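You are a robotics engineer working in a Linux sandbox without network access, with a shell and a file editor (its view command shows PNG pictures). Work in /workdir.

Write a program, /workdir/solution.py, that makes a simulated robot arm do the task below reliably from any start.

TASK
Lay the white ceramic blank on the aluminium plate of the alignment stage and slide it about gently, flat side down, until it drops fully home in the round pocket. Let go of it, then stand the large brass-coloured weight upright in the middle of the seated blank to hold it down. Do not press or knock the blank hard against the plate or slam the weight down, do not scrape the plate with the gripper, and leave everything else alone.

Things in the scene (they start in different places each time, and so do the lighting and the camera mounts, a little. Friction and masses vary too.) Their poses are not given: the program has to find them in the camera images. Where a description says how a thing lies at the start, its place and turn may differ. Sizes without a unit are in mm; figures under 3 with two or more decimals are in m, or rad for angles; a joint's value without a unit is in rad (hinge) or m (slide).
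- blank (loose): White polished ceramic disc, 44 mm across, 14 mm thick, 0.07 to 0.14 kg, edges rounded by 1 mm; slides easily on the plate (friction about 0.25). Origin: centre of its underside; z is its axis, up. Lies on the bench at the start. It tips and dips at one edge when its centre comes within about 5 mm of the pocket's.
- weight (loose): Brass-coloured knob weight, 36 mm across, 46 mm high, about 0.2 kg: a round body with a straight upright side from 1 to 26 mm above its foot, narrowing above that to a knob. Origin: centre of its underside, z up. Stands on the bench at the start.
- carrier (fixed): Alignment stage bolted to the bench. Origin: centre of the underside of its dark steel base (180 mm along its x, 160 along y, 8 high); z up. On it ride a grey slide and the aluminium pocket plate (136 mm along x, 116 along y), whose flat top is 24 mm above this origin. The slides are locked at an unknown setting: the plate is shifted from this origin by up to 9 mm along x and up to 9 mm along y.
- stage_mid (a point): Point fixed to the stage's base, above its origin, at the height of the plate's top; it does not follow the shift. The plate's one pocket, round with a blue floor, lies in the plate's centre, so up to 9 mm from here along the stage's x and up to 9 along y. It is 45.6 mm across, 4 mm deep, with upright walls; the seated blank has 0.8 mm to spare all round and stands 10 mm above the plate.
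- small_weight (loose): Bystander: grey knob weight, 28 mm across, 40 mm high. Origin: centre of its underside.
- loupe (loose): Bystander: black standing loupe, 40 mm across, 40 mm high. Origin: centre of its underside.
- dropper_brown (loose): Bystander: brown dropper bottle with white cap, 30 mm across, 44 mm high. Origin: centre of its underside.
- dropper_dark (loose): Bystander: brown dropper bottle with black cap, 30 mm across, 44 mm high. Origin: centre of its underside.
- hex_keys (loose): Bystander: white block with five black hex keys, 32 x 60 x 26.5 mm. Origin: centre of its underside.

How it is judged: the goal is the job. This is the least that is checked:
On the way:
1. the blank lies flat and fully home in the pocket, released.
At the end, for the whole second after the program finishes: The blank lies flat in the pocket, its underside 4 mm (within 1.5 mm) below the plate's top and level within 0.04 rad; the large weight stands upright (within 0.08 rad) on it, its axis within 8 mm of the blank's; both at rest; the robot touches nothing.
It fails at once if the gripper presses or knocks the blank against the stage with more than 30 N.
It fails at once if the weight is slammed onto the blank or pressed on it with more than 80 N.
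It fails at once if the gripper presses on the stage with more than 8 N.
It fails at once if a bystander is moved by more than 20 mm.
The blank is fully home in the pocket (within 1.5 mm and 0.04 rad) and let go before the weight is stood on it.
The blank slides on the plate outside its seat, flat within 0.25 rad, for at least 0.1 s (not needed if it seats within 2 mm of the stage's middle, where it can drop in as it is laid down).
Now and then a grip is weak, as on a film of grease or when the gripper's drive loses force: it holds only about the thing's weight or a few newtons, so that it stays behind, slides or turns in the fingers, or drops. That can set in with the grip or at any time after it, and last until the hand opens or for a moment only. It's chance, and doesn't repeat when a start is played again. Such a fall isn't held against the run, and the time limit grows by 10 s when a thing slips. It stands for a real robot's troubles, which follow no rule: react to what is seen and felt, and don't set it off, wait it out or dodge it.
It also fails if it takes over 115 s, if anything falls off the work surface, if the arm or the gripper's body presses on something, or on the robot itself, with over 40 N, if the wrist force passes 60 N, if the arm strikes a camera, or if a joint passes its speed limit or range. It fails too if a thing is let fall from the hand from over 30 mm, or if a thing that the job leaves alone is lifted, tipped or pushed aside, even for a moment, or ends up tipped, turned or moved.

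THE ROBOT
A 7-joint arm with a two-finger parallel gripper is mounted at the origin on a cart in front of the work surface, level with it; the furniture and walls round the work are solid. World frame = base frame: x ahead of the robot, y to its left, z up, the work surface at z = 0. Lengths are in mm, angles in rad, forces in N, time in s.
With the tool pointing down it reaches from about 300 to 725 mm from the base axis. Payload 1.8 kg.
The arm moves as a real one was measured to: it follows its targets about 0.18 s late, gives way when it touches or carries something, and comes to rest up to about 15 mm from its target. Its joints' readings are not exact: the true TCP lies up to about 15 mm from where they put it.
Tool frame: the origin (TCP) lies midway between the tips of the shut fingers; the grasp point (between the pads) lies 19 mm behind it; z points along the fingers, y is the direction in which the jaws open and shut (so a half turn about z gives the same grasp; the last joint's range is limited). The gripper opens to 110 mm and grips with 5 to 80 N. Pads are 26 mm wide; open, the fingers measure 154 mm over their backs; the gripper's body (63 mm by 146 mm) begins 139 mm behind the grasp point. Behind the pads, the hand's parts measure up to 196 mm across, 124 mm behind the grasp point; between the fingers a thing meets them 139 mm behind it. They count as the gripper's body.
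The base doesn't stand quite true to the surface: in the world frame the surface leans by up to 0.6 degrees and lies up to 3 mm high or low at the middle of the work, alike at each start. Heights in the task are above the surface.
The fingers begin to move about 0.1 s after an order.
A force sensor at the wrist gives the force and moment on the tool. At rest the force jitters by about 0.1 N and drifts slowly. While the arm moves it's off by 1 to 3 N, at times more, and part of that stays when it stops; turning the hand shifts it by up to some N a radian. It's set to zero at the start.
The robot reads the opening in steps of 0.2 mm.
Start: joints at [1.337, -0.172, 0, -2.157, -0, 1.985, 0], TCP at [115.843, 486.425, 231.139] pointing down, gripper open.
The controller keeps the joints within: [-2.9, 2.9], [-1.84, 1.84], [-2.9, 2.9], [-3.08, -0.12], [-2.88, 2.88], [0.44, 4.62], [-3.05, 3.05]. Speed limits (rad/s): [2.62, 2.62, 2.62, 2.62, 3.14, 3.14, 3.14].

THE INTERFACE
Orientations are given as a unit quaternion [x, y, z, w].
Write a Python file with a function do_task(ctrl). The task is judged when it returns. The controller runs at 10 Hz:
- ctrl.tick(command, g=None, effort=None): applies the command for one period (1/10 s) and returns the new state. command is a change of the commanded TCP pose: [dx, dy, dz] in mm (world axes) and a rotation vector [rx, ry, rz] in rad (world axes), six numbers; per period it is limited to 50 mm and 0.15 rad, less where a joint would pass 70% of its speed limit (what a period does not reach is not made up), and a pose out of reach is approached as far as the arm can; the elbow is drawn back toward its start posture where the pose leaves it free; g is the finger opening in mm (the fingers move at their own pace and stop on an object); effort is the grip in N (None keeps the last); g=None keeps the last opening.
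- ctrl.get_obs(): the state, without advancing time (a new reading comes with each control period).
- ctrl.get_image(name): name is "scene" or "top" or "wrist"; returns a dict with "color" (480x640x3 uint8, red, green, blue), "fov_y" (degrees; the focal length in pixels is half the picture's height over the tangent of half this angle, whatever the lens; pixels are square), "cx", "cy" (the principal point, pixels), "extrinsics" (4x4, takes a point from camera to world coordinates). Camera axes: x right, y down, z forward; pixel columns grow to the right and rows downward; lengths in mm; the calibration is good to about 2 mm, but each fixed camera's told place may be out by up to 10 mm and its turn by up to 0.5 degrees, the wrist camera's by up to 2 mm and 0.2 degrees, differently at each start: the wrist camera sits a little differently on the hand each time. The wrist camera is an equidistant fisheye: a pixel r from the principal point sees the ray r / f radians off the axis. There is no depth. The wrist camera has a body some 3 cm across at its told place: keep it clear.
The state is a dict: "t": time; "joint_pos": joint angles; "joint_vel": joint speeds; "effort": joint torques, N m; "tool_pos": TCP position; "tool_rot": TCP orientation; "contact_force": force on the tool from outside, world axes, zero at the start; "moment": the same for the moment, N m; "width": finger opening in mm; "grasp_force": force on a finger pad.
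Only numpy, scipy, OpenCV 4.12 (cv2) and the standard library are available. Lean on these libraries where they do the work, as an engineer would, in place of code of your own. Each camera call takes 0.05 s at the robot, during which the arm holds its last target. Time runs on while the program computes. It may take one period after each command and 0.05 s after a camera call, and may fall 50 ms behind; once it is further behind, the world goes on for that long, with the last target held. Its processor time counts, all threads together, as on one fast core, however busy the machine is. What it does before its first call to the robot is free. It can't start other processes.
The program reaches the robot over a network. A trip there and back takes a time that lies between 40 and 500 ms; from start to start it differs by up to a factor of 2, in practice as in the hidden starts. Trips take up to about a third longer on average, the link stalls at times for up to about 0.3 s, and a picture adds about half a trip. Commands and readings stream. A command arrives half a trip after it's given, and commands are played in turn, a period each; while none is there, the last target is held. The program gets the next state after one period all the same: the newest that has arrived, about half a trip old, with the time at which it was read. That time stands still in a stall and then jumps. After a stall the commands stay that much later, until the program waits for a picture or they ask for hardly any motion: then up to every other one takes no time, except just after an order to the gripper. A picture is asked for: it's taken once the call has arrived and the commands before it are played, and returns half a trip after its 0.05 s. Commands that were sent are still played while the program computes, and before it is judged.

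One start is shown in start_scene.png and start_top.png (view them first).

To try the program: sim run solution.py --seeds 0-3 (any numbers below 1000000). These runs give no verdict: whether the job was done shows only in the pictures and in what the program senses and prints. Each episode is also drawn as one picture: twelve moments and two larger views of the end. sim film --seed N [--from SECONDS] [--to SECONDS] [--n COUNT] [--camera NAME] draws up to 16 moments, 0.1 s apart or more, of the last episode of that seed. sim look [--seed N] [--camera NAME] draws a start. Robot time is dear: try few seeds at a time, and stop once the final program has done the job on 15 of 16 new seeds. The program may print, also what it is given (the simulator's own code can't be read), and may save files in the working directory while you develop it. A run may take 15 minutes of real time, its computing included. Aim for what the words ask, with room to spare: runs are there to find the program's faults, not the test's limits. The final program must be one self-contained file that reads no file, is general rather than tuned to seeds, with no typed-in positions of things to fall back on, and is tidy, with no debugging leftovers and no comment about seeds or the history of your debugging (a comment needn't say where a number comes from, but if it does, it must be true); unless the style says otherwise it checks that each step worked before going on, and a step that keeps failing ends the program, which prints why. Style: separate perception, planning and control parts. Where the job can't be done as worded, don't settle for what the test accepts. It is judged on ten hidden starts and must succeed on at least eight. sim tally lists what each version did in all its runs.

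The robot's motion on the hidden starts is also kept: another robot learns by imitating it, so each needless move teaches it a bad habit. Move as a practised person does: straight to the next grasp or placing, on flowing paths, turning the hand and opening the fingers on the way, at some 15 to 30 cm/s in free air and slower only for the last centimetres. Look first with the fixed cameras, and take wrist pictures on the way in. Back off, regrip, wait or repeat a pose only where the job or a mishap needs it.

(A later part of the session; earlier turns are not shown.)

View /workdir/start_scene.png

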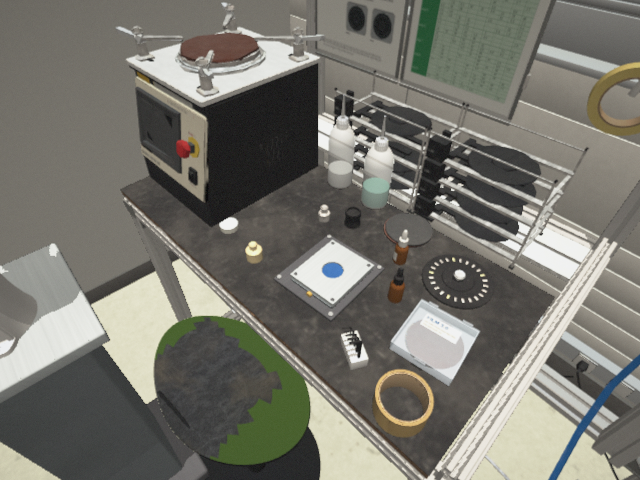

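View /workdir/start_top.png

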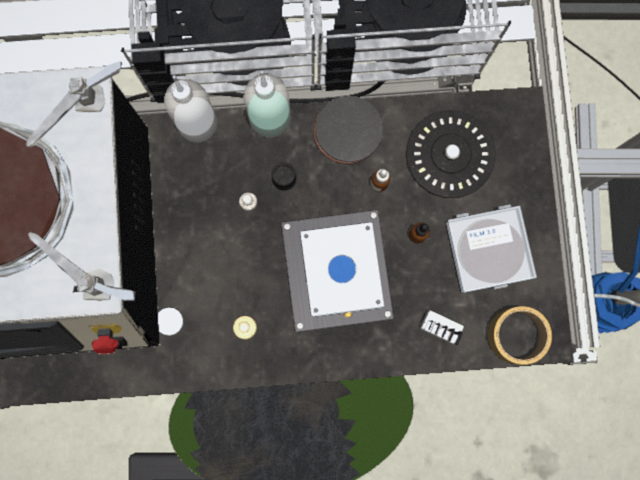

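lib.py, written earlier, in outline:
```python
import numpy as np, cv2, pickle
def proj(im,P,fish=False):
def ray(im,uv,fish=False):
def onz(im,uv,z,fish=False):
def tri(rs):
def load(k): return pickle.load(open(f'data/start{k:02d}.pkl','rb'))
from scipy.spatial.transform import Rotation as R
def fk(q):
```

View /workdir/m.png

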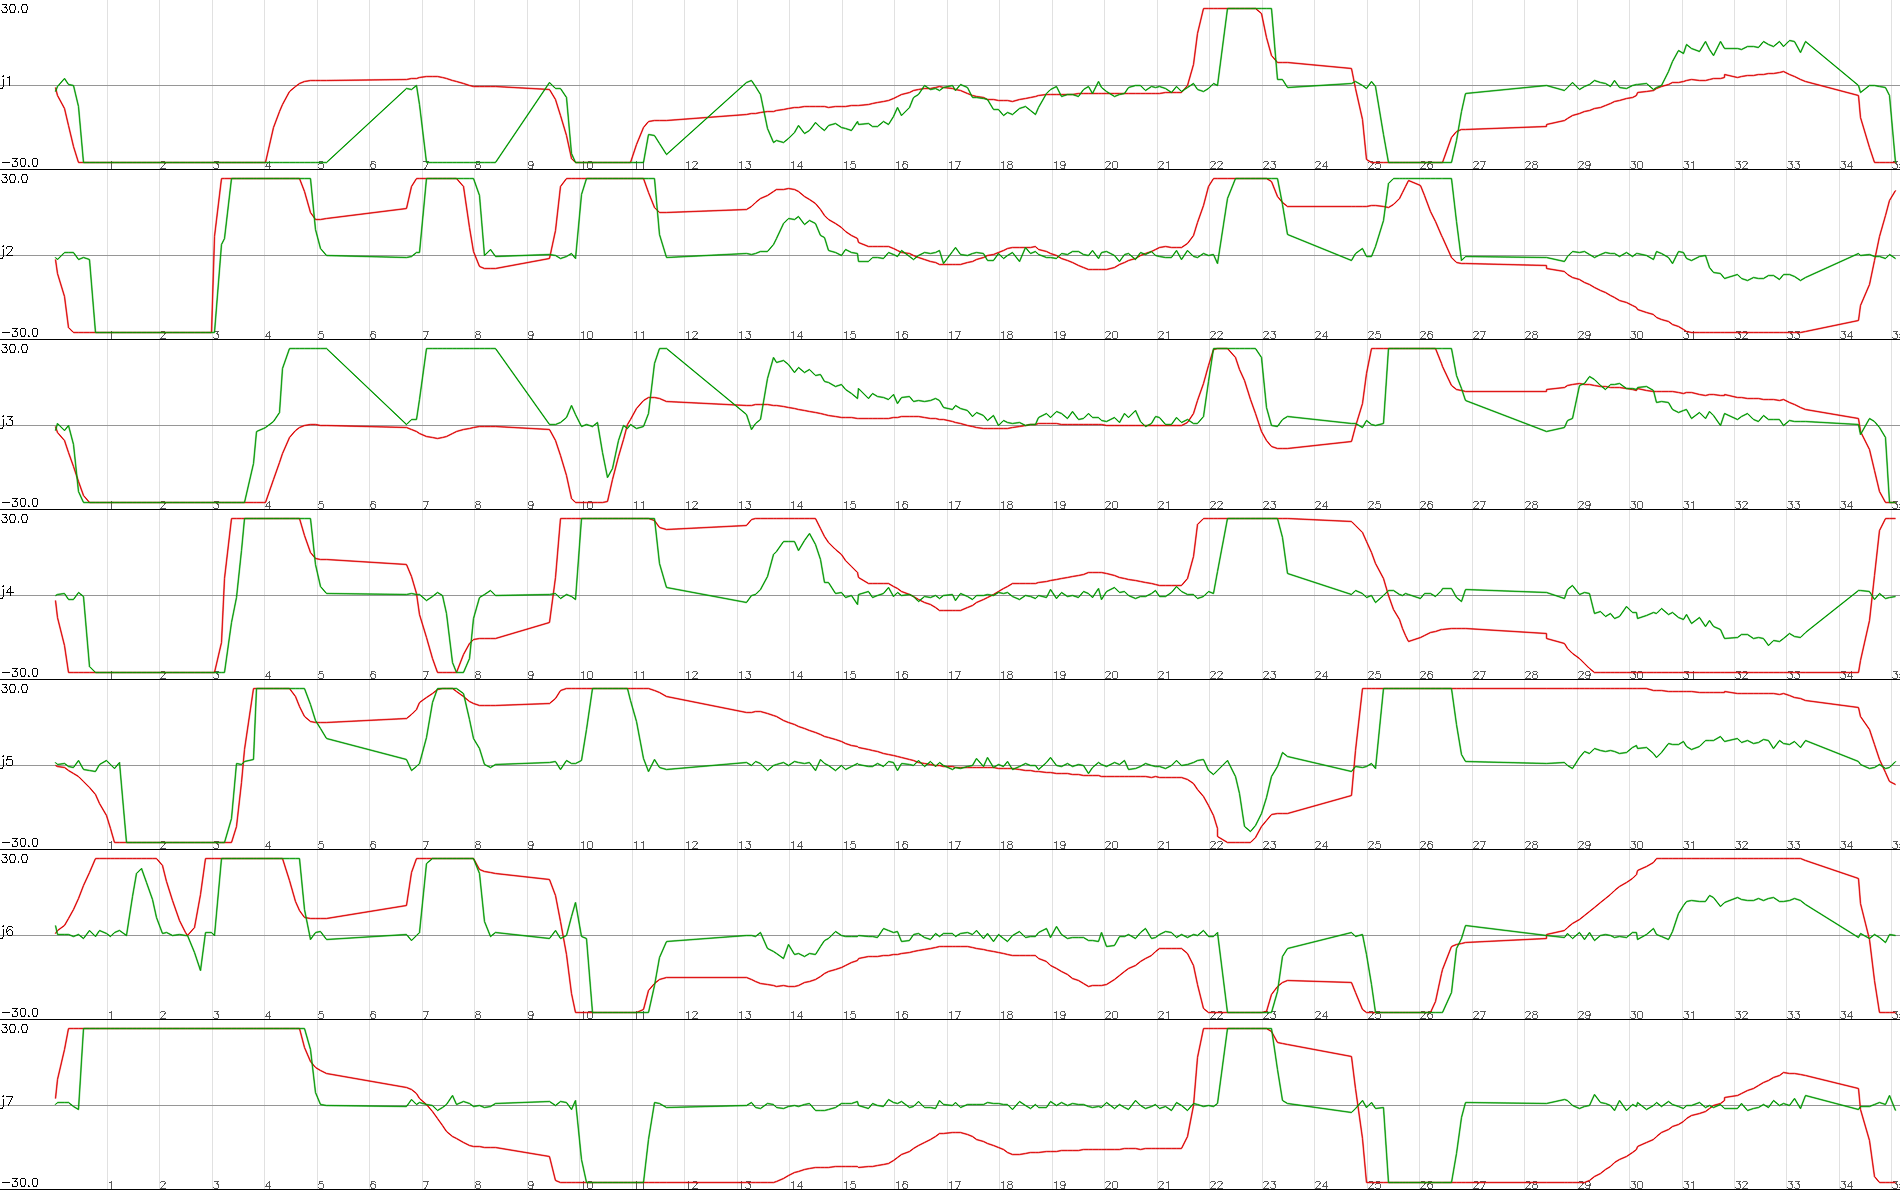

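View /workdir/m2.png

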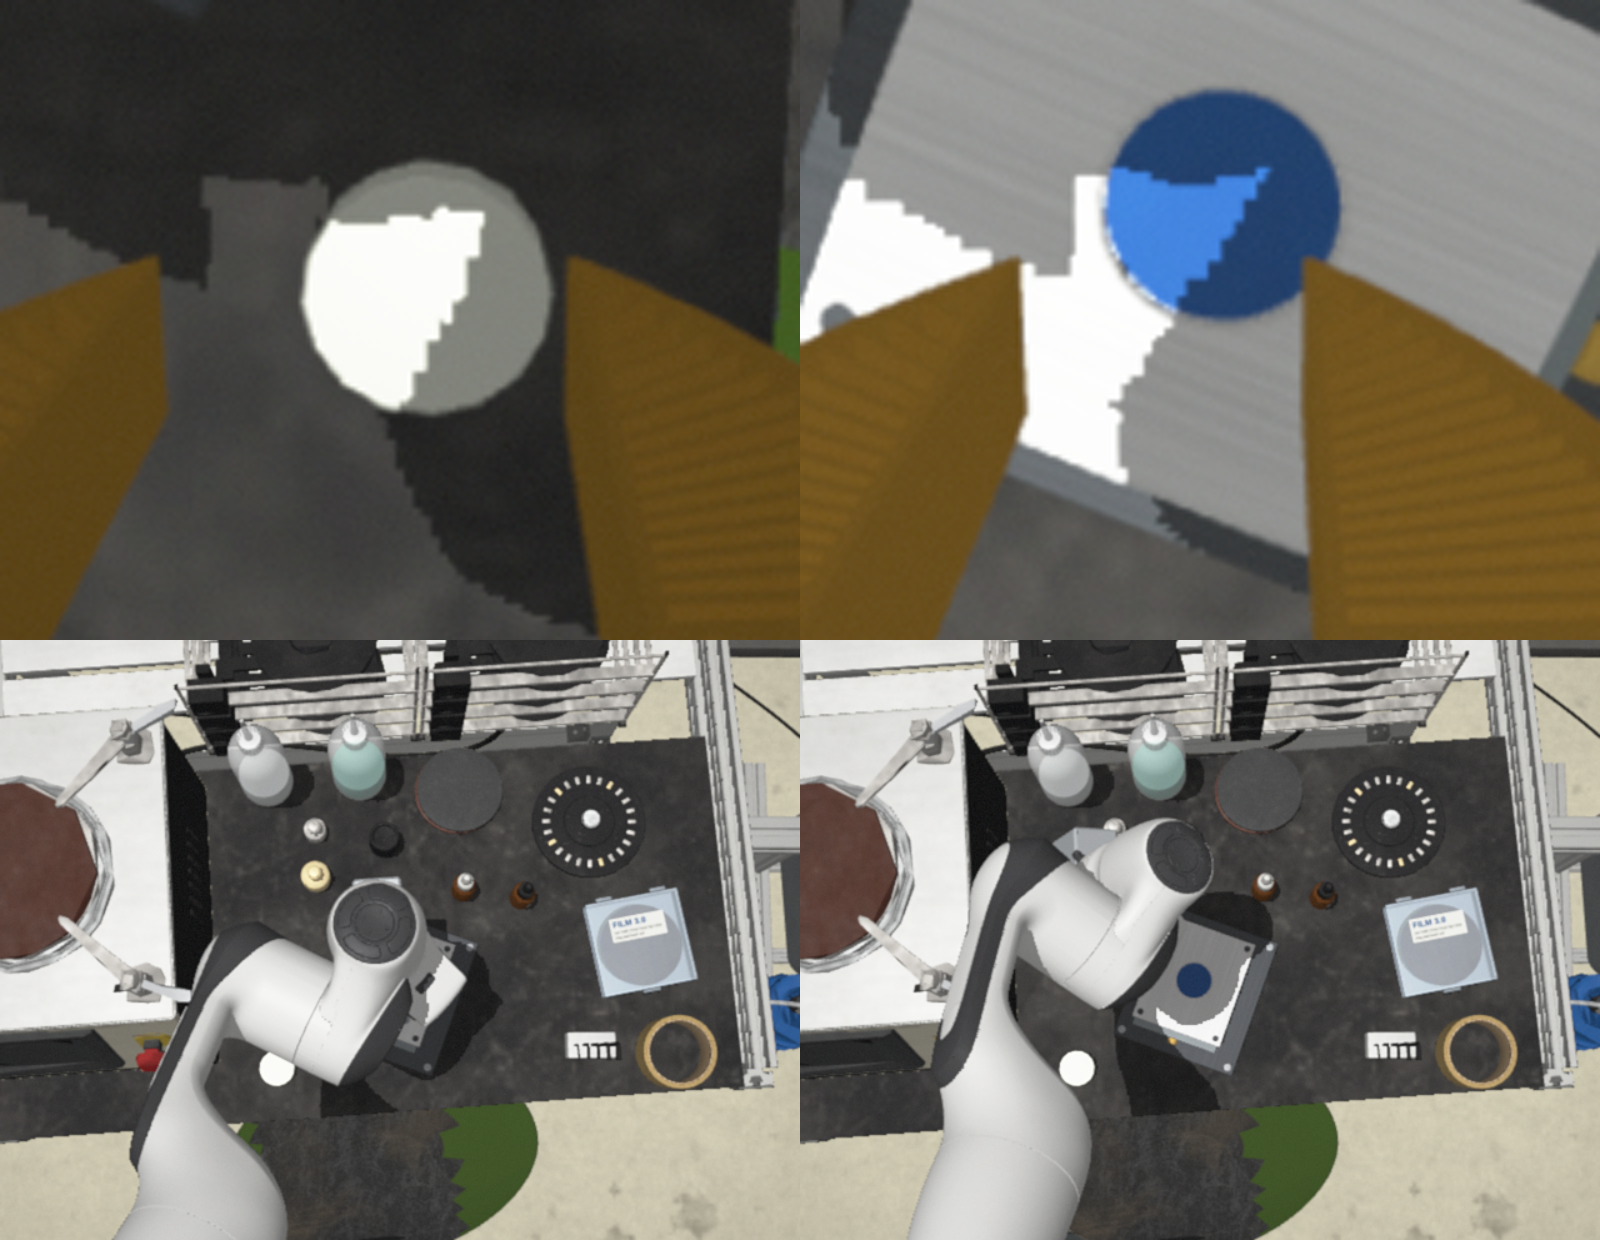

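```bash
cd /workdir; cat > fit.py <<'E'
from lib import *
from scipy.optimize import least_squares
import sys
log,pics=pickle.load(open('data/p1.pkl','rb'))
q0=np.array([1.337,-.172,0,-2.157,0,1.985,0])
t=np.array([l[3]['t'] for l in log]);Q=np.array([l[3]['joint_pos'] for l in log]);V=np.array([l[3]['joint_vel'] for l in log])
for p in pics: print(p['obs']['joint_pos'],p['obs']['tool_pos'])
def cmds(k):
    q=q0.copy();out=[]
    for tag,p,qt,o in log:
        for it in range(3):
            P,Rm,J=fk(q); e=np.r_[p-P,(R.from_quat(qt)*R.from_matrix(Rm).inv()).as_rotvec()]
            Ji=np.linalg.pinv(J); q=q+Ji@e+(it==0)*k*(np.eye(7)-Ji@J)@(q0-q)
        out.append(q)
    return np.array(out)
# play times: consecutive within segments
seg=np.r_[0,np.where(np.diff(t)>.6)[0]+1,len(t)]
tc=np.concatenate([np.median(t[a:b]-.1*np.arange(b-a))+.1*np.arange(b-a) for a,b in zip(seg,seg[1:])])
for k in (.02,.03,.05,.07,.1,.15):
    C=cmds(k); print(k,(C-Q)[[52,70,93,130,175,197,220,269]][:,[0,2]].T.round(3).ravel()*1000)
pickle.dump((tc,),open('data/tc.pkl','wb'))
E
python3 fit.py
```

```text
[-0.09 -0.15 -0.19 -2.48 -0.05  2.34  1.24] [ 438.03 -126.41  100.56]
[-0.17 -0.   -0.11 -2.5  -0.03  2.49  1.24] [ 444.55 -128.24   42.09]
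[-0.36  0.32 -0.09 -1.97  0.01  2.29  1.07] [ 550.88 -265.27   70.6 ]
[-0.29  0.42  0.04 -1.76  0.    2.18  1.23] [ 637.   -160.1    90.67]
[-0.46  0.5   0.15 -1.76  0.39  2.02  0.98] [601.77 -71.77  58.67]
[-0.42  0.48  0.19 -1.81  0.43  2.06  0.98] [602.01 -17.04  56.86]
0.02 [ 337.  509.  542.  661.  687.  636.  573.  631. -336. -511. -594. -715. -751. -745. -680. -711.]
0.03 [ 342.  535.  570.  679.  694.  637.  573.  634. -340. -536. -625. -735. -759. -746. -680. -715.]
0.05 [ 358.  577.  599.  689.  696.  634.  573.  637. -357. -579. -658. -746. -761. -742. -680. -719.]
0.07 [ 376.  606.  612.  690.  696.  631.  573.  639. -374. -608. -673. -748. -761. -738. -681. -721.]
0.1 [ 397.  632.  618.  691.  696.  628.  574.  640. -396. -634. -680. -749. -761. -734. -682. -723.]
0.15 [ 419.  653.  619.  691.  696.  625.  575.  641. -417. -654. -682. -749. -761. -731. -683. -724.]
```

```bash
cd /workdir; cat > fit.py <<'E'
from lib import *
from scipy.optimize import least_squares
log,pics=pickle.load(open('data/p1.pkl','rb'))
q0=np.array([1.337,-.172,0,-2.157,0,1.985,0])
t=np.array([l[3]['t'] for l in log]);Q=np.array([l[3]['joint_pos'] for l in log]);V=np.array([l[3]['joint_vel'] for l in log])
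def cmds(k,w):
    q=q0.copy();out=[]
    for tag,p,qt,o in log:
        for it in range(2):
            P,Rm,J=fk(q); e=np.r_[p-P,(R.from_quat(qt)*R.from_matrix(Rm).inv()).as_rotvec()]
            Ji=np.linalg.pinv(J); q=q+Ji@e+(it==0)*k*(np.eye(7)-Ji@J)@(w*(q0-q))
        out.append(q)
    return np.array(out)
if __name__=='__main__':
  I=[52,70,93,107,130,175,197,220,269]
  print(Q[I,2]*1000)
  for w in ([0,0,1,0,0,0,0],[0,1,1,1,1,1,0],[0,1,1,1,1,1,1],[0,1,1,1,0,0,0]):
    for k in (.03,.05,.1,.2):
        C=cmds(k,np.array(w)); print(w,k,(C-Q)[I][:,2].round(3).ravel()*1000)
E
python3 fit.py
```

```text
[-224.89 -125.08 -101.63  -63.26  -34.92  -20.66   40.63  150.62  186.06]
[0, 0, 1, 0, 0, 0, 0] 0.03 [-160. -175. -154. -145. -116.  -61.  -53.  -46. -112.]
[0, 0, 1, 0, 0, 0, 0] 0.05 [ -70.  -67.  -48.  -43.  -26.   -1.  -13.  -36. -133.]
[0, 0, 1, 0, 0, 0, 0] 0.1 [  73.   63.   50.   38.   28.   19.  -12.  -73. -168.]
[0, 0, 1, 0, 0, 0, 0] 0.2 [ 184.  119.   86.   60.   36.   21.  -26. -117. -181.]
[0, 1, 1, 1, 1, 1, 0] 0.03 [-117. -141. -117. -103.  -73.  -27.  -29.    6.    2.]
[0, 1, 1, 1, 1, 1, 0] 0.05 [-20. -33. -18. -13.  -1.  11. -11.  17.   2.]
[0, 1, 1, 1, 1, 1, 0] 0.1 [117.  81.  64.  49.  33.  20. -19.  16.  -4.]
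[0, 1, 1, 1, 1, 1, 0] 0.2 [203. 122.  91.  62.  36.  21. -33.  20.  -9.]
[0, 1, 1, 1, 1, 1, 1] 0.03 [  24.  -18.  -96. -138. -173. -194. -221. -184. -179.]
[0, 1, 1, 1, 1, 1, 1] 0.05 [ 162.  103.  -38. -104. -159. -192. -234. -184. -178.]
[0, 1, 1, 1, 1, 1, 1] 0.1 [ 332.  196.  -47. -128. -178. -196. -258. -174. -181.]
[0, 1, 1, 1, 1, 1, 1] 0.2 [ 406.  181.  -96. -154. -184. -197. -281. -155. -186.]
[0, 1, 1, 1, 0, 0, 0] 0.03 [-145. -164. -138. -125.  -94.  -42.  -39.  -39. -111.]
[0, 1, 1, 1, 0, 0, 0] 0.05 [ -53.  -55.  -35.  -28.  -13.    6.  -11.  -41. -134.]
[0, 1, 1, 1, 0, 0, 0] 0.1 [  89.   69.   57.   44.   31.   20.  -16.  -79. -160.]
[0, 1, 1, 1, 0, 0, 0] 0.2 [ 191.  120.   89.   61.   36.   21.  -30. -115. -168.]
```

```bash
cd /workdir; cat > fit2.py <<'E'
from fit import *
tc,=pickle.load(open('data/tc.pkl','rb'))
C=cmds(.053,np.array([0,1,1,1,1,1,0]))
T=np.arange(0,t[-1]+.1,.01)
tt=np.ravel(np.c_[tc,tc+.0999]); 
def simj(j,x):
    d,tau,dl,m=x
    c=np.interp(T-d,tt,np.ravel(np.c_[np.r_[q0[j],C[:-1,j]],C[:,j]]))
    q=Q[0,j];v=0;out=[]
    for ci in c:
        a=m*v/.01+(ci-q); a=np.sign(a)*max(abs(a)-dl,0); v=a/(m/.01+tau); q+=v*.01; out.append(q)
    return np.interp(t,T,out)
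S=[]
for j in range(7):
    r=least_squares(lambda x:simj(j,x)-Q[:,j],[.25,.15,.015,.005],loss='soft_l1',f_scale=.002,bounds=(0,1),x_scale=[.1,.1,.01,.005],diff_step=1e-2)
    print(j+1,r.x.round(4)*1000,np.median(abs(r.fun))*1000); S.append((f'j{j+1}',t,[r.fun.clip(-.02,.02)*1000,((C-Q)[:,j]*1000).clip(-45,45)]))
plot(S,'m.png')
E
python3 fit2.py
```

View /workdir/m.png

```text
1 [  0.  359.6   1.1 112.1] 9.87982190409914
2 [132.9 329.1  18.   49.4] 5.329840683342607
3 [  0.  452.5   1.9   0. ] 8.811835701454058
4 [285.4 171.4  28.    8.2] 1.9026476098782386
5 [  0.  385.1  31.9   0. ] 10.338252233821
6 [  0.  298.6  28.   83.9] 2.3452212531092087
7 [ 91.8 306.5  40.3   0. ] 3.9716611656553935
```

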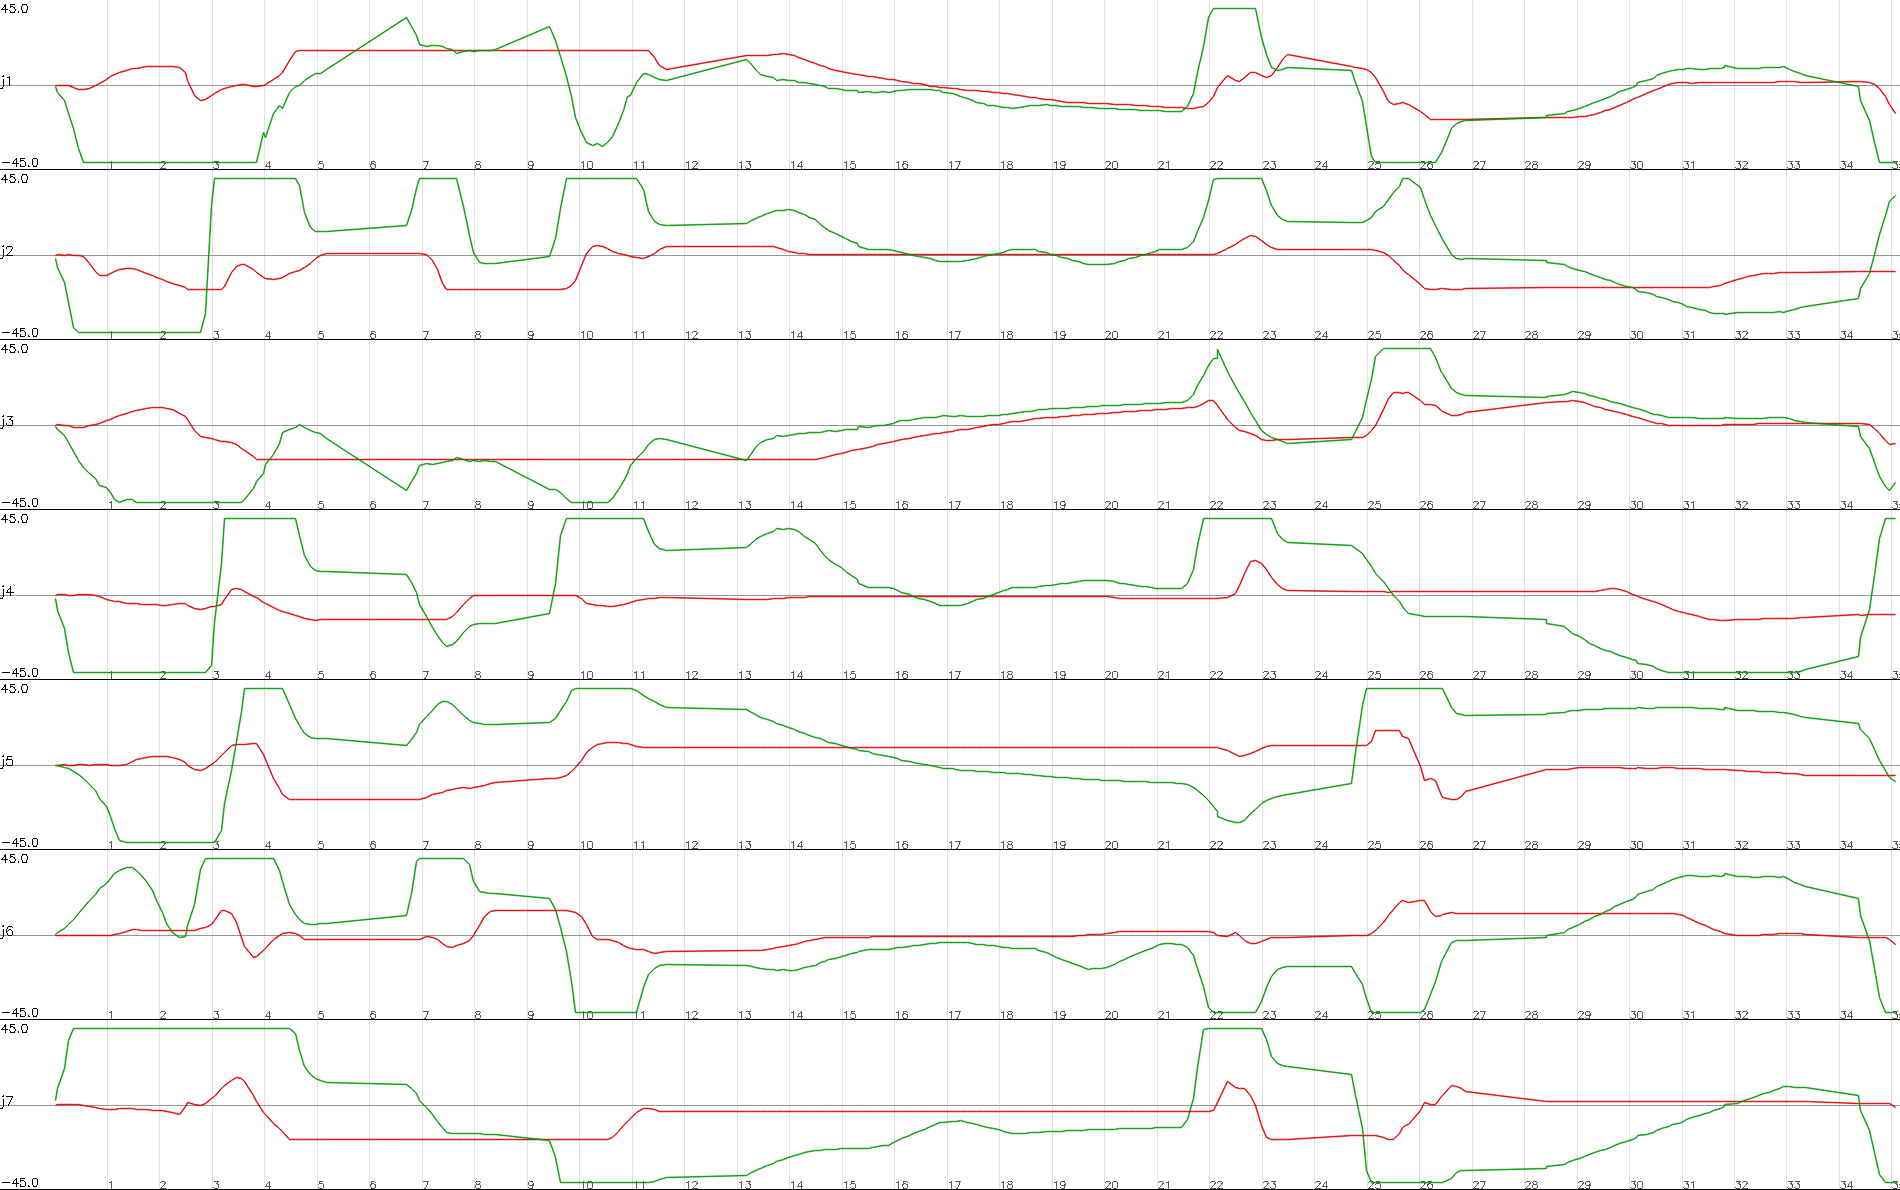

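```bash
cd /workdir; cat > fit3.py <<'E'
from fit import *
tau=np.array([l[3]['effort'] for l in log])
def frames(q):
    T=np.eye(4);F=[]
    for (a,d,al),t in zip(DH,q):
        A=np.eye(4);A[:3,:3]=R.from_euler('XZ',[al*np.pi/2,t]).as_matrix();A[:3,3]=R.from_euler('x',al*np.pi/2).apply([a,0,d]);T=T@A;F.append(T)
    return F
C=cmds(.053,np.array([0,1,1,1,1,1,0]))
plot([(f'j{j+1}',t[95:],[tau[95:,j]-np.median(tau[95:,j])]) for j in range(7)],'m.png')
E
python3 fit3.py
```

View /workdir/m.png

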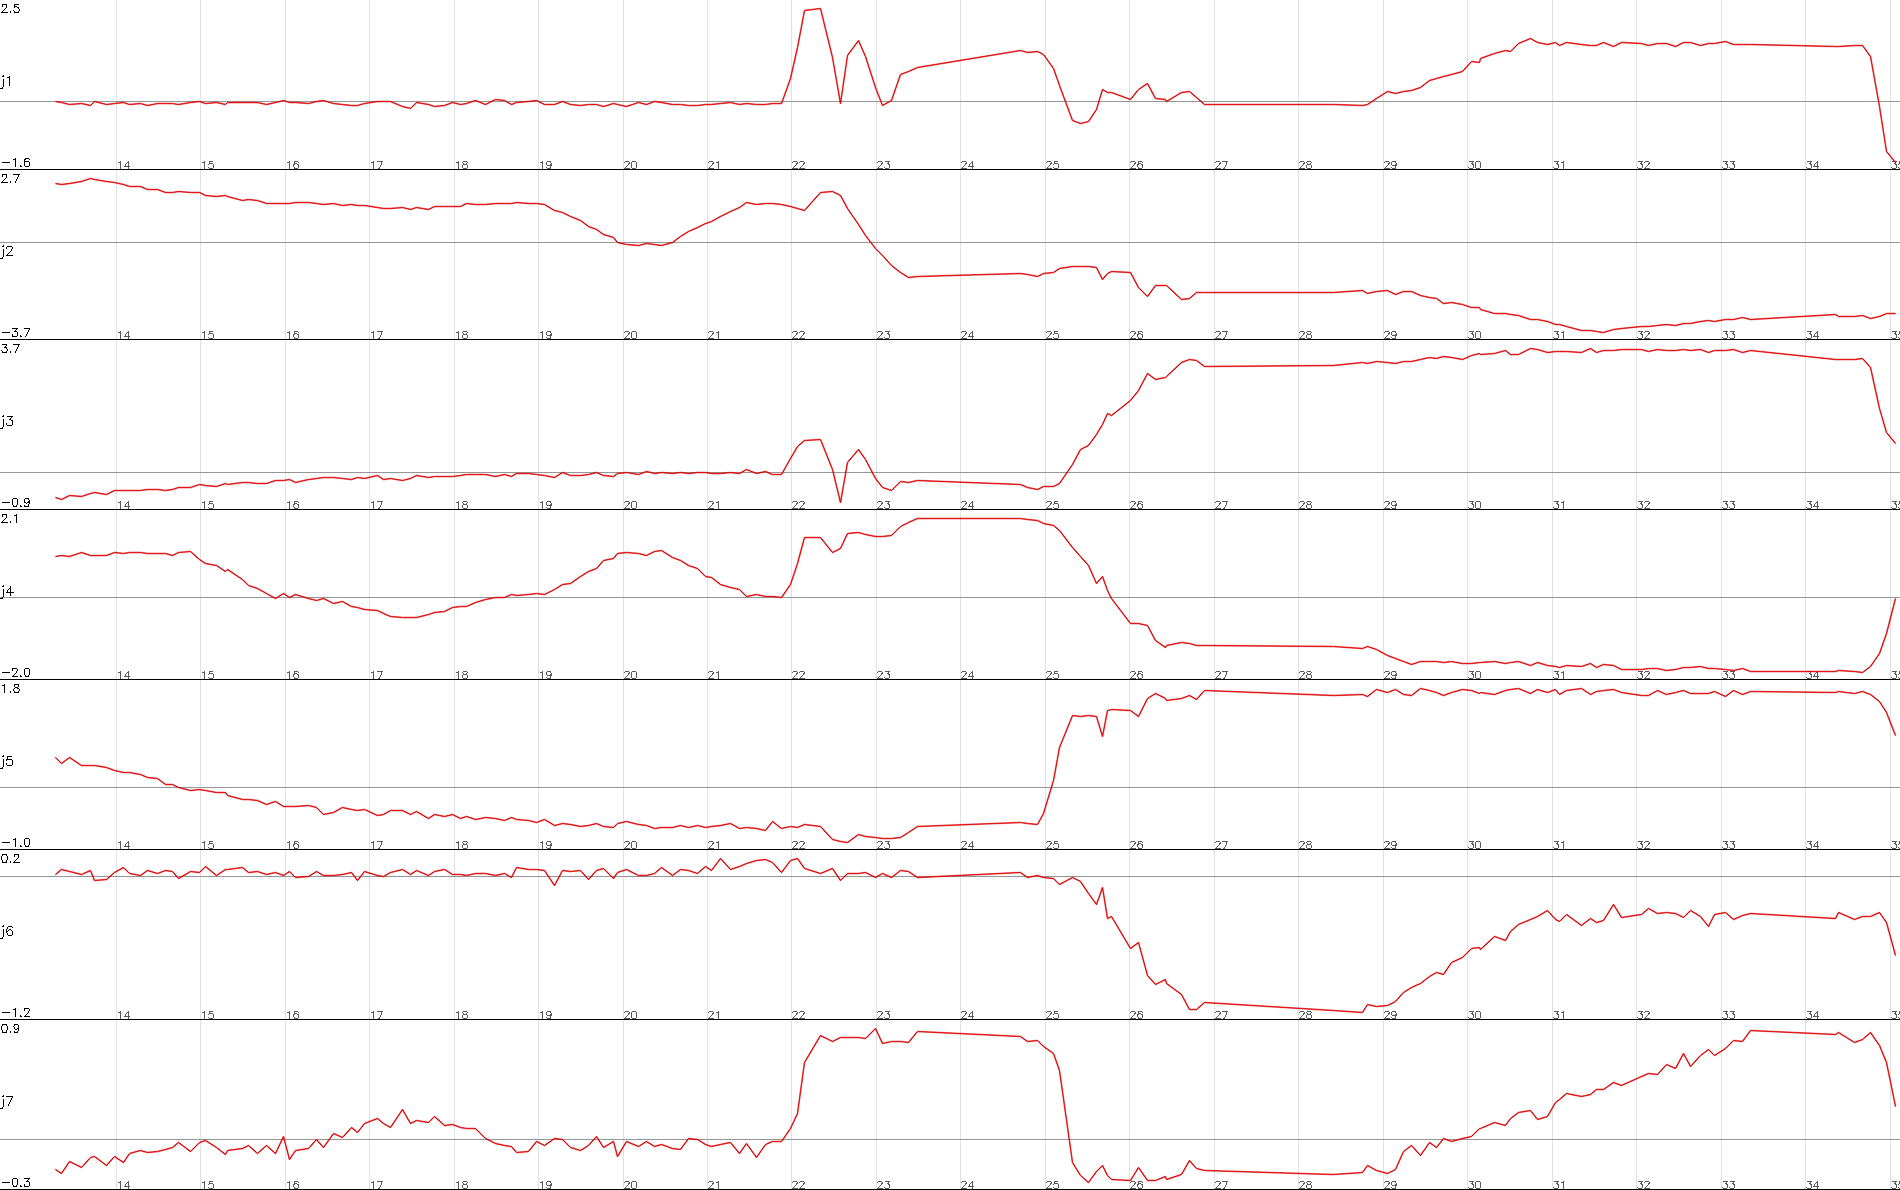

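```bash
cd /workdir; which gcc cc; cat > model.py <<'E'
from lib import *
KQ=np.array([40,30,50,25,35,25,10.]);KX=np.array([400,400,400,15,15,15.])
DQ=np.array([4,6,5,5,3,2,1.]);DX=np.array([37,37,37,2,2,2.])
def mats(q,back=0):
    p,Rm,J=fk(q);J=J.copy();J[:3]+=np.cross(J[3:].T,-back*Rm[:,2]).T;J[:3]/=1000
    Jf=fk(q)[2];Jf[:3]+=np.cross(Jf[3:].T,-300*Rm[:,2]).T;Jf[:3]/=1000
    M=4.5*Jf[:3].T@Jf[:3]+np.diag([.5,.7,.4,.25,.1,.1,.08])
    return J.T@(KX[:,None]*J)+np.diag(KQ),J.T@(DX[:,None]*J)+np.diag(DQ),M
def stepq(q,v,qc,K,D,M,F,dt,ext=0):
    A=M/dt+D+K*dt; b=M@v/dt+K@(qc-q)+ext; v=v.copy()
    for it in range(4):
        for j in range(7):
            r=b[j]-A[j]@v+A[j,j]*v[j]; v[j]=(r-F[j] if r>F[j] else r+F[j] if r<-F[j] else 0)/A[j,j]
    return q+v*dt,v
E
cat > fit4.py <<'E'
from fit import *
from model import *
tc,=pickle.load(open('data/tc.pkl','rb'))
C=cmds(.053,np.array([0,1,1,1,1,1,0]))
dt=.04;T=np.arange(12.5,t[-1]+.1,dt); I=np.where(t>12.6)[0]
tt=np.ravel(np.c_[tc,tc+.0999]); CC=np.stack([np.vstack([q0,C[:-1]]),C],1).reshape(-1,7)
idx=np.searchsorted(t,T).clip(0,len(t)-1)
P=np.array([l[3]['tool_pos'] for l in log]); JJ=np.array([fk(q)[2] for q in Q])
for back in (0,240):
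  MM=[mats(q,back) for q in Q]
  def sim(x):
    c=np.array([np.interp(T-x[7],tt,CC[:,j]) for j in range(7)]).T
    q=Q[I[0]].copy();v=np.zeros(7);o=[]
    for ci,i in zip(c,idx):
        K,D,M=MM[i]; q,v=stepq(q,v,ci,K,D*x[8],M,x[:7],dt,np.r_[0,x[9],0,x[10],0,0,0]); o.append(q)
    o=np.array(o); e=np.array([np.interp(t[I],T,o[:,j]) for j in range(7)]).T-Q[I]
    return np.einsum('nij,nj->ni',JJ[I],e)*[1,1,1,150,150,150]
  r=least_squares(lambda x:sim(x).ravel(),[.8,1.2,.8,1.2,.8,.3,.5,.25,1,.05,.05],loss='soft_l1',f_scale=.5,diff_step=2e-2,max_nfev=15)
  print(back,r.x,r.cost,np.median(abs(sim(r.x)),0))
  e=sim(r.x);plot([('p',t[I],e[:,:3].T.clip(-5,5)),('r',t[I],e[:,3:].T.clip(-5,5))],f'm{back}.png')
E
time python3 fit4.py
```

```text
0 [ 0.66  0.97  0.47  1.06  1.61  0.54  0.63  0.29  1.32  0.38 -0.12] 367.8520510907356 [0.6  1.06 0.72 0.34 0.21 0.25]
240 [0.86 1.09 0.65 1.17 1.06 0.39 0.64 0.27 1.39 0.24 0.03] 187.60492813534978 [0.35 1.44 0.24 0.62 0.22 0.23]
which: no gcc in (/usr/local/sbin:/usr/local/bin:/usr/sbin:/usr/bin:/sbin:/bin)
which: no cc in (/usr/local/sbin:/usr/local/bin:/usr/sbin:/usr/bin:/sbin:/bin)

real	0m11.349s
user	0m16.123s
sys	0m0.082s
```

```bash
cd /workdir; cat > tips.py <<'E'
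from lib import *
from scipy.ndimage import map_coordinates as mc
def tip(im,u0,v0,sg):
    c=im['color'].astype(float); s=c[...,2]
    def cross(p):  # subpixel half crossing
        g=np.abs(np.diff(p)); i=g.argmax(); a=max(i-2,0); w=g[a:i+3]; return (w@np.arange(a,a+len(w)))/w.sum()+.5
    vs=np.arange(v0+8,v0+28); us=[u0-9+cross(s[v,u0-9:u0+10]) for v in vs]; a=np.polyfit(vs,us,1)
    us=u0+sg*np.arange(10,40); vs=[v0-8+cross(s[v0-8:v0+30,u]) for u in us]; b=np.polyfit(us,vs,1)
    v=(b[0]*a[1]+b[1])/(1-b[0]*a[0]); return np.array([np.polyval(a,v),v])
for k in range(12):
    d=load(k); im=d['wrist']; o=d['obs']; l=tip(im,205,254,-1); r=tip(im,380,254,1)
    Rt=R.from_quat(o['tool_rot']).as_matrix(); T=lambda p:Rt.T@(p-o['tool_pos'])
    print(k,l,r,(r-l),T(onz(im,l,o['tool_pos'][2],True)),T(onz(im,r,o['tool_pos'][2],True)),o['width'])
E
python3 tips.py
```

```text
0 [204.27 252.58] [379.6  253.27] [175.33   0.69] [ 11.51 -54.28   0.02] [11.47 56.62  0.02] 110.55
1 [202.67 251.35] [378.23 251.05] [175.55  -0.3 ] [ 12.32 -55.31   0.02] [12.92 55.69  0.02] 110.55
2 [200.96 252.47] [375.38 251.64] [174.42  -0.83] [ 11.57 -56.56   0.02] [12.55 53.89  0.02] 110.55
3 [203.39 252.9 ] [378.81 252.62] [175.42  -0.29] [ 11.32 -54.91   0.02] [11.94 56.08  0.02] 110.55
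4 [203.82 248.31] [379.87 249.47] [176.05   1.17] [ 14.37 -54.38   0.03] [13.96 56.69  0.02] 110.55
5 [203.72 250.04] [378.29 249.43] [174.56  -0.61] [ 13.19 -54.53   0.02] [13.95 55.68  0.02] 110.55
6 [203.11 251.93] [379.34 251.6 ] [176.24  -0.32] [ 11.93 -55.09   0.02] [12.56 56.36  0.02] 110.55
7 [202.12 251.78] [378.75 251.48] [176.64  -0.31] [ 12.06 -55.76   0.02] [12.68 56.01  0.02] 110.55
8 [204.17 250.72] [380.6  251.76] [176.43   1.04] [ 12.72 -54.22   0.02] [12.42 57.23  0.02] 110.55
9 [202.13 251.77] [378.39 252.28] [176.26   0.5 ] [ 12.01 -55.73   0.03] [12.11 55.79  0.02] 110.55
10 [201.56 252.43] [375.6  251.46] [174.04  -0.97] [ 11.6  -56.14   0.02] [12.66 54.03  0.02] 110.55
11 [204.85 252.87] [378.69 253.83] [173.84   0.95] [ 11.34 -53.93   0.02] [11.14 56.05  0.01] 110.55
```

```bash
cd /workdir; mkdir -p src; cat > src/arm.py <<'E'
class Arm:
    """Follows a reference pose, making up for the arm's lag and for the friction in its soft joints."""

    JOINT_SPRING = np.diag([40.0, 30, 50, 25, 35, 25, 10])
    FLANGE_SPRING = np.diag([400.0, 400, 400, 15, 15, 15])
    FRICTION = np.array([0.65, 0.9, 0.5, 0.95, 0.75, 0.3, 0.4])
    DELAY = 3

    def __init__(self, ctrl):
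        self.ctrl = ctrl
        self.obs = ctrl.get_obs()
        self.ref_pos, self.ref_rot = self.pos, self.rot
        self.cmd_pos, self.cmd_rot = self.pos, self.rot
        self.history = deque([(self.pos, self.rot)] * self.DELAY, maxlen=self.DELAY)
        self.due_pos, self.due_rot = self.pos, self.rot
        self.preload = np.zeros(7)
        self.trim = np.zeros(3)

    @property
    def pos(self):
        return np.array(self.obs["tool_pos"], float)

    @property
    def rot(self):
        return Rotation.from_quat(self.obs["tool_rot"])

    def _advance(self):
        pos, rot = self.history[0]
        self.due_pos = self.due_pos + 0.45 * (pos - self.due_pos)
        self.due_rot = Rotation.from_rotvec(0.45 * (rot * self.due_rot.inv()).as_rotvec()) * self.due_rot
        self.history.append((self.ref_pos, self.ref_rot))

    def step(self, pos, rot, opening=None, effort=None):
        stride = np.r_[pos - self.ref_pos, (rot * self.ref_rot.inv()).as_rotvec()]
        self.ref_pos, self.ref_rot = np.array(pos, float), rot
        self._advance()
        error = np.r_[self.due_pos - self.pos, P['rw'] * (self.due_rot * self.rot.inv()).as_rotvec()]
        tip, flange = jacobians(self.obs["joint_pos"])
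        inverse = np.linalg.pinv(tip)
        self.preload = np.clip(self.preload + inverse @ (P['ks'] * stride + P['ke'] * error), -1, 1)
        if np.linalg.norm(stride[:3]) < P['vs']:
            self.trim = np.clip(self.trim + P['ki'] * np.clip(error[:3], -3, 3), -8, 8)
        spring = flange.T @ self.FLANGE_SPRING @ flange + self.JOINT_SPRING
        lead = tip @ np.linalg.solve(spring, P['g'] * self.FRICTION * self.preload)
        target_pos = self.ref_pos + lead[:3] + self.trim + P['kp'] * np.clip(error[:3], -4, 4)
        target_rot = Rotation.from_rotvec(lead[3:]) * self.ref_rot
        command = np.r_[target_pos - self.cmd_pos, (target_rot * self.cmd_rot.inv()).as_rotvec()]
        self.cmd_pos, self.cmd_rot = target_pos, target_rot
        self.obs = self.ctrl.tick(command, opening, effort)
E
cat > offline.py <<'E'
from model import *
from collections import deque
from scipy.spatial.transform import Rotation, Slerp
from scipy.interpolate import CubicSpline
import sys
def fkf(q):
    T=np.eye(4);O=[];Z=[]
    for (a,d,al),t in zip(DH,q):
        c,s=np.cos(t),np.sin(t);ca,sa=(1,0) if al==0 else (0,al)
        T=T@np.array([[c,-s,0,a],[s*ca,c*ca,-sa,-sa*d],[s*sa,c*sa,ca,ca*d],[0,0,0,1]]);O.append(T[:3,3]);Z.append(T[:3,2])
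    return np.array(O),np.array(Z),T
def jacobians(q):
    O,Z,T=fkf(q); f=lambda l,s:np.c_[np.cross(Z,O[-1]+l*Z[-1]-O)*s,Z].T
    return f(348.3,1),f(107,1e-3)
q0=np.array([1.337,-.172,0,-2.157,0,1.985,0]);W=np.array([0,1,1,1,1,1,0])
class Fake:
    def __init__(s,seed):
        r=np.random.default_rng(seed);s.F=np.array([.86,1.09,.65,1.17,1.06,.39,.64])*r.uniform(.8,1.2,7);s.q=q0.copy();s.qc=q0.copy();s.v=np.zeros(7)
        s.n=r.integers(6,14);s.h=[s.q]*20;s.load=0;O,Z,T=fkf(q0);s.p=O[-1]+348.3*Z[-1];s.r=R.from_matrix(T[:3,:3]);s.cm=[]
    def get_obs(s):
        q=s.h[-s.n];O,Z,T=fkf(q);return dict(joint_pos=q,tool_pos=O[-1]+348.3*Z[-1],tool_rot=R.from_matrix(T[:3,:3]).as_quat())
    def true(s): O,Z,T=fkf(s.q);return O[-1]+348.3*Z[-1]
    def tick(s,c,g=None,e=None):
        s.p=s.p+c[:3];s.r=R.from_rotvec(c[3:])*s.r;q=s.qc;s.cm.append(c)
        for it in range(2):
            O,Z,T=fkf(q);J=jacobians(q)[0];Ji=np.linalg.pinv(J)
            q=q+Ji@np.r_[s.p-O[-1]-348.3*Z[-1],(s.r*R.from_matrix(T[:3,:3]).inv()).as_rotvec()]+(it==0)*.053*(np.eye(7)-Ji@J)@(W*(q0-q))
        Jt,J=jacobians(s.q);K=J.T@(KX[:,None]*J)+np.diag(KQ);D=1.35*(J.T@(DX[:,None]*J)+np.diag(DQ));M=4.5*J[:3].T@J[:3]+np.diag([.5,.7,.4,.25,.1,.1,.08])
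        for i in range(4):
            s.q,s.v=stepq(s.q,s.v,s.qc+(q-s.qc)*(i+1)/4,K,D,M,s.F,.025,-Jt[2]/1000*(.4+s.load));s.h.append(s.q)
        s.qc=q;return s.get_obs()
P=dict(rw=.5,ks=200,ke=100,ki=.1,kp=.3,g=1,vs=3)
exec(open('src/arm.py').read())
def rot(yaw,tilt=0): return R.from_euler('z',yaw)*R.from_euler('y',tilt)*R.from_euler('x',np.pi)
def trial(seed,show=False):
    f=Fake(seed);a=Arm(f);r=np.random.default_rng(seed+99);L=[];res=[]
    def st(p,ro): a.step(p,ro);L.append((a.ref_pos,f.true()))
    def move(pts,ro,T):
        Pp=np.vstack([a.ref_pos,pts]); s=np.r_[0,np.cumsum(np.linalg.norm(np.diff(Pp,axis=0),axis=1)+1e-6)]; c=CubicSpline(s/s[-1],Pp,bc_type='natural'); sl=Slerp([0,1],R.concatenate([a.ref_rot,ro]));n=int(T*10)
        for i in range(1,n+1): u=i/n;u=u*u*(3-2*u);st(c(u),sl(u))
    def hold(n):
        for i in range(n): st(a.ref_pos,a.ref_rot)
    ro=rot(-1.5+r.uniform(-.4,.4),r.uniform(0,.4));b=np.array([r.uniform(430,680),r.uniform(-200,-50),8]);pk=np.array([r.uniform(500,600),r.uniform(-380,-200),32])
    move([[280,230,200],[335,-20,160],b+[0,0,70]],ro,3.5);hold(3)
    b=b+np.r_[r.uniform(-12,12,2),0];move([b+[0,0,25],b],ro,1.5);hold(4);res.append(f.true()-b);k=len(L);hold(4);res.append(f.true()-b)
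    f.load=1;move([b+[0,0,35],pk+[0,30,35]],ro,1.6);hold(3)
    pk=pk+np.r_[r.uniform(-10,10,2),0];move([pk+[0,0,6]],ro,1.2)
    for i in range(8): st(a.ref_pos-[0,0,1.2],ro)
    res.append((f.true()-pk)*[1,1,0]);f.load=0;hold(5);y=ro.apply([0,1,0]);p0=a.ref_pos;e=[]
    for i in range(16): st(a.ref_pos+y*1.2,ro); d=f.true()-p0; e.append(d-y*(d@y))
    e=np.array(e)[6:];res.append(e[np.abs(e).argmax(0),range(3)])
    if show:
        L=np.array(L)[35:];t=np.arange(len(L))*.1;plot([('e',t,(L[:,1]-L[:,0]).clip(-8,8).T),('c',t,np.array(f.cm)[35:,:3].clip(-8,8).T)],'m.png',H=300)
    return np.r_[np.ravel(res),np.abs(np.diff(np.array(f.cm)[40:,:3],axis=0)).mean()]
def ev(p):
    P.update(p);r=np.array([trial(s) for s in range(12)]);return p,np.sqrt((r**2).mean(0))
if __name__=='__main__':
    from multiprocessing import Pool
    base=dict(P);L=[base,{**base,'g':0,'ki':0,'kp':0},{**base,'g':0,'ki':.2}]+[{**base,k:v} for k,vs in dict(rw=(0,1),ks=(50,500),ke=(0,40,250),ki=(0,.2),kp=(0,.7),g=(.7,1.2),vs=(1,20)).items() for v in vs]
    for p,r in Pool(4).map(ev,L): print({k:v for k,v in p.items() if v!=base[k]},r)
E
time OMP_NUM_THREADS=1 OPENBLAS_NUM_THREADS=1 python3 offline.py
```

```text
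{} [1.6  1.7  2.41 1.59 2.05 1.02 1.29 1.28 0.   0.77 2.4  1.11 0.84]
{'ki': 0, 'kp': 0, 'g': 0} [4.11 2.83 2.93 3.43 3.16 2.5  4.69 7.34 0.   1.41 4.41 2.1  0.52]
{'ki': 0.2, 'g': 0} [1.2  1.66 1.9  1.68 1.67 1.67 1.4  1.37 0.   1.38 4.16 4.67 0.6 ]
{'rw': 0} [1.01 2.24 2.26 1.25 1.64 1.1  1.36 1.91 0.   0.85 2.54 1.34 0.8 ]
{'rw': 1} [1.67 2.19 2.33 1.87 2.34 1.06 1.7  2.11 0.   0.69 2.   1.54 0.9 ]
{'ks': 50} [1.42 1.78 2.28 1.52 1.95 1.04 1.84 1.38 0.   0.73 2.19 1.41 0.91]
{'ks': 500} [2.03 2.02 2.47 1.58 1.57 0.97 1.65 1.38 0.   0.72 2.4  0.79 0.87]
{'ke': 0} [1.57 2.29 2.3  1.92 2.26 2.64 1.91 1.35 0.   0.55 1.58 0.86 0.74]
{'ke': 40} [1.62 1.67 2.5  2.08 1.82 2.21 1.16 1.26 0.   0.56 1.75 0.73 0.73]
{'ke': 250} [1.7  1.88 2.16 1.68 2.55 1.01 2.1  2.55 0.   0.71 2.53 1.18 1.19]
{'ki': 0} [1.68 1.22 1.22 1.03 1.94 1.13 1.65 1.37 0.   0.49 1.62 1.3  0.8 ]
{'ki': 0.2} [1.81 2.2  2.86 2.18 2.34 1.07 1.74 1.41 0.   0.72 2.61 1.94 0.87]
{'kp': 0} [1.34 1.56 2.3  1.56 1.9  1.87 1.23 1.24 0.   1.03 3.07 1.07 0.77]
{'kp': 0.7} [1.91 1.87 2.01 2.16 2.07 1.09 0.99 1.8  0.   0.58 1.74 0.92 1.04]
{'g': 0.7} [1.36 1.5  1.82 1.5  1.44 1.74 1.19 0.95 0.   0.97 2.88 2.22 0.72]
{'g': 1.2} [1.96 2.01 2.59 1.99 2.38 1.02 1.28 1.76 0.   0.68 2.19 0.99 0.96]
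{'vs': 1} [1.54 1.56 2.14 1.37 2.1  1.07 1.19 1.05 0.   0.76 2.38 1.43 0.83]
{'vs': 20} [2.05 1.96 3.21 1.58 1.92 1.76 1.49 1.23 0.   0.85 2.74 1.33 0.9 ]

real	0m11.998s
user	0m34.844s
sys	0m0.153s
```

```bash
cd /workdir; python3 - <<'E'
s=open('src/arm.py').read()
s=s.replace("        tip, flange =","""        travel = self.ref_pos - self.due_pos
        error[:3] -= travel * (travel @ error[:3]) / (travel @ travel + P['pj'] ** 2)
        tip, flange =""")
s=s.replace("P['g'] * self.FRICTION * self.preload)","P['g'] * self.FRICTION * self.preload + tip[2] / 1000 * self.load)")
s=s.replace("        self.trim = np.zeros(3)\n","        self.trim = np.zeros(3)\n        self.load = 0.3\n")
s=s.replace("self.preload + inverse","P['lk'] * self.preload + inverse")
s=s.replace("        if np.linalg.norm(stride[:3]) < P['vs']:\n            self.trim = np.clip(self.trim + P['ki'] * np.clip(error[:3], -3, 3), -8, 8)","        self.trim = np.clip(self.trim * np.exp(-np.linalg.norm(stride[:3]) / P['vs']) + P['ki'] * np.clip(error[:3], -3, 3), -8, 8)")
open('src/arm.py','w').write(s)
s=open('offline.py').read()
s=s.replace("P=dict(rw=.5,ks=200,ke=100,ki=.1,kp=.3,g=1,vs=3)","P=dict(rw=.5,ks=200,ke=60,ki=.07,kp=.4,g=.9,vs=10,pj=4,lk=1)").replace("f.load=1;","f.load=1;a.load=1.3;").replace("f.load=0;","f.load=0;a.load=.3;")
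s=s[:s.index("if __name__")]+'''
if __name__=='__main__':
    from multiprocessing import Pool
    best=dict(P);rng=np.random.default_rng(0);cost=lambda r:np.sum(r[:-1]**2)+6*r[-1]**2
    bc=cost(ev(best)[1]);print(bc,ev(best)[1])
    with Pool(4) as pool:
      for g in range(16):
        L=[{k:(v*np.exp(rng.normal()*(.1 if k=='g' else .35)) if k!='lk' else min(1,v+rng.normal()*.04)) for k,v in best.items()} for i in range(12)]
        p,r=min(pool.map(ev,L),key=lambda x:cost(x[1]))
        if cost(r)<bc: best,bc=p,cost(r);print(round(bc,1),{k:round(float(v),2) for k,v in p.items()},r)
    P.update(best);trial(1,True)
'''
open('offline.py','w').write(s)
E
time OMP_NUM_THREADS=1 OPENBLAS_NUM_THREADS=1 python3 offline.py
```

```text
18.80943350965427 [2.12 1.43 0.72 1.22 1.44 0.54 0.89 0.58 0.   0.48 1.49 1.05 0.74]
16.7 {'rw': 0.4, 'ks': 175.24, 'ke': 40.95, 'ki': 0.04, 'kp': 0.5, 'g': 0.95, 'vs': 15.73, 'pj': 3.07, 'lk': 1.0} [1.69 1.3  0.61 1.49 1.43 0.58 0.71 0.74 0.   0.41 1.31 0.99 0.73]
16.5 {'rw': 0.34, 'ks': 174.54, 'ke': 24.35, 'ki': 0.05, 'kp': 0.48, 'g': 0.85, 'vs': 6.8, 'pj': 3.68, 'lk': 0.99} [1.11 1.47 0.59 1.35 1.59 0.65 0.78 1.1  0.   0.43 1.31 1.14 0.71]
16.1 {'rw': 0.52, 'ks': 193.75, 'ke': 24.27, 'ki': 0.06, 'kp': 0.62, 'g': 0.79, 'vs': 6.14, 'pj': 3.86, 'lk': 0.97} [1.27 1.23 0.73 1.48 1.39 0.84 0.67 1.   0.   0.42 1.24 1.11 0.74]
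15.9 {'rw': 0.46, 'ks': 194.35, 'ke': 22.65, 'ki': 0.04, 'kp': 0.74, 'g': 0.85, 'vs': 6.95, 'pj': 1.69, 'lk': 1.0} [1.22 1.25 0.63 1.46 1.42 0.89 0.81 0.77 0.   0.36 1.12 1.14 0.77]
15.9 {'rw': 0.62, 'ks': 205.13, 'ke': 16.36, 'ki': 0.03, 'kp': 0.73, 'g': 0.88, 'vs': 8.29, 'pj': 2.22, 'lk': 1.0} [1.18 1.31 0.6  1.33 1.49 0.93 0.81 0.86 0.   0.38 1.16 1.04 0.77]

real	1m38.504s
user	6m13.634s
sys	0m0.200s
```

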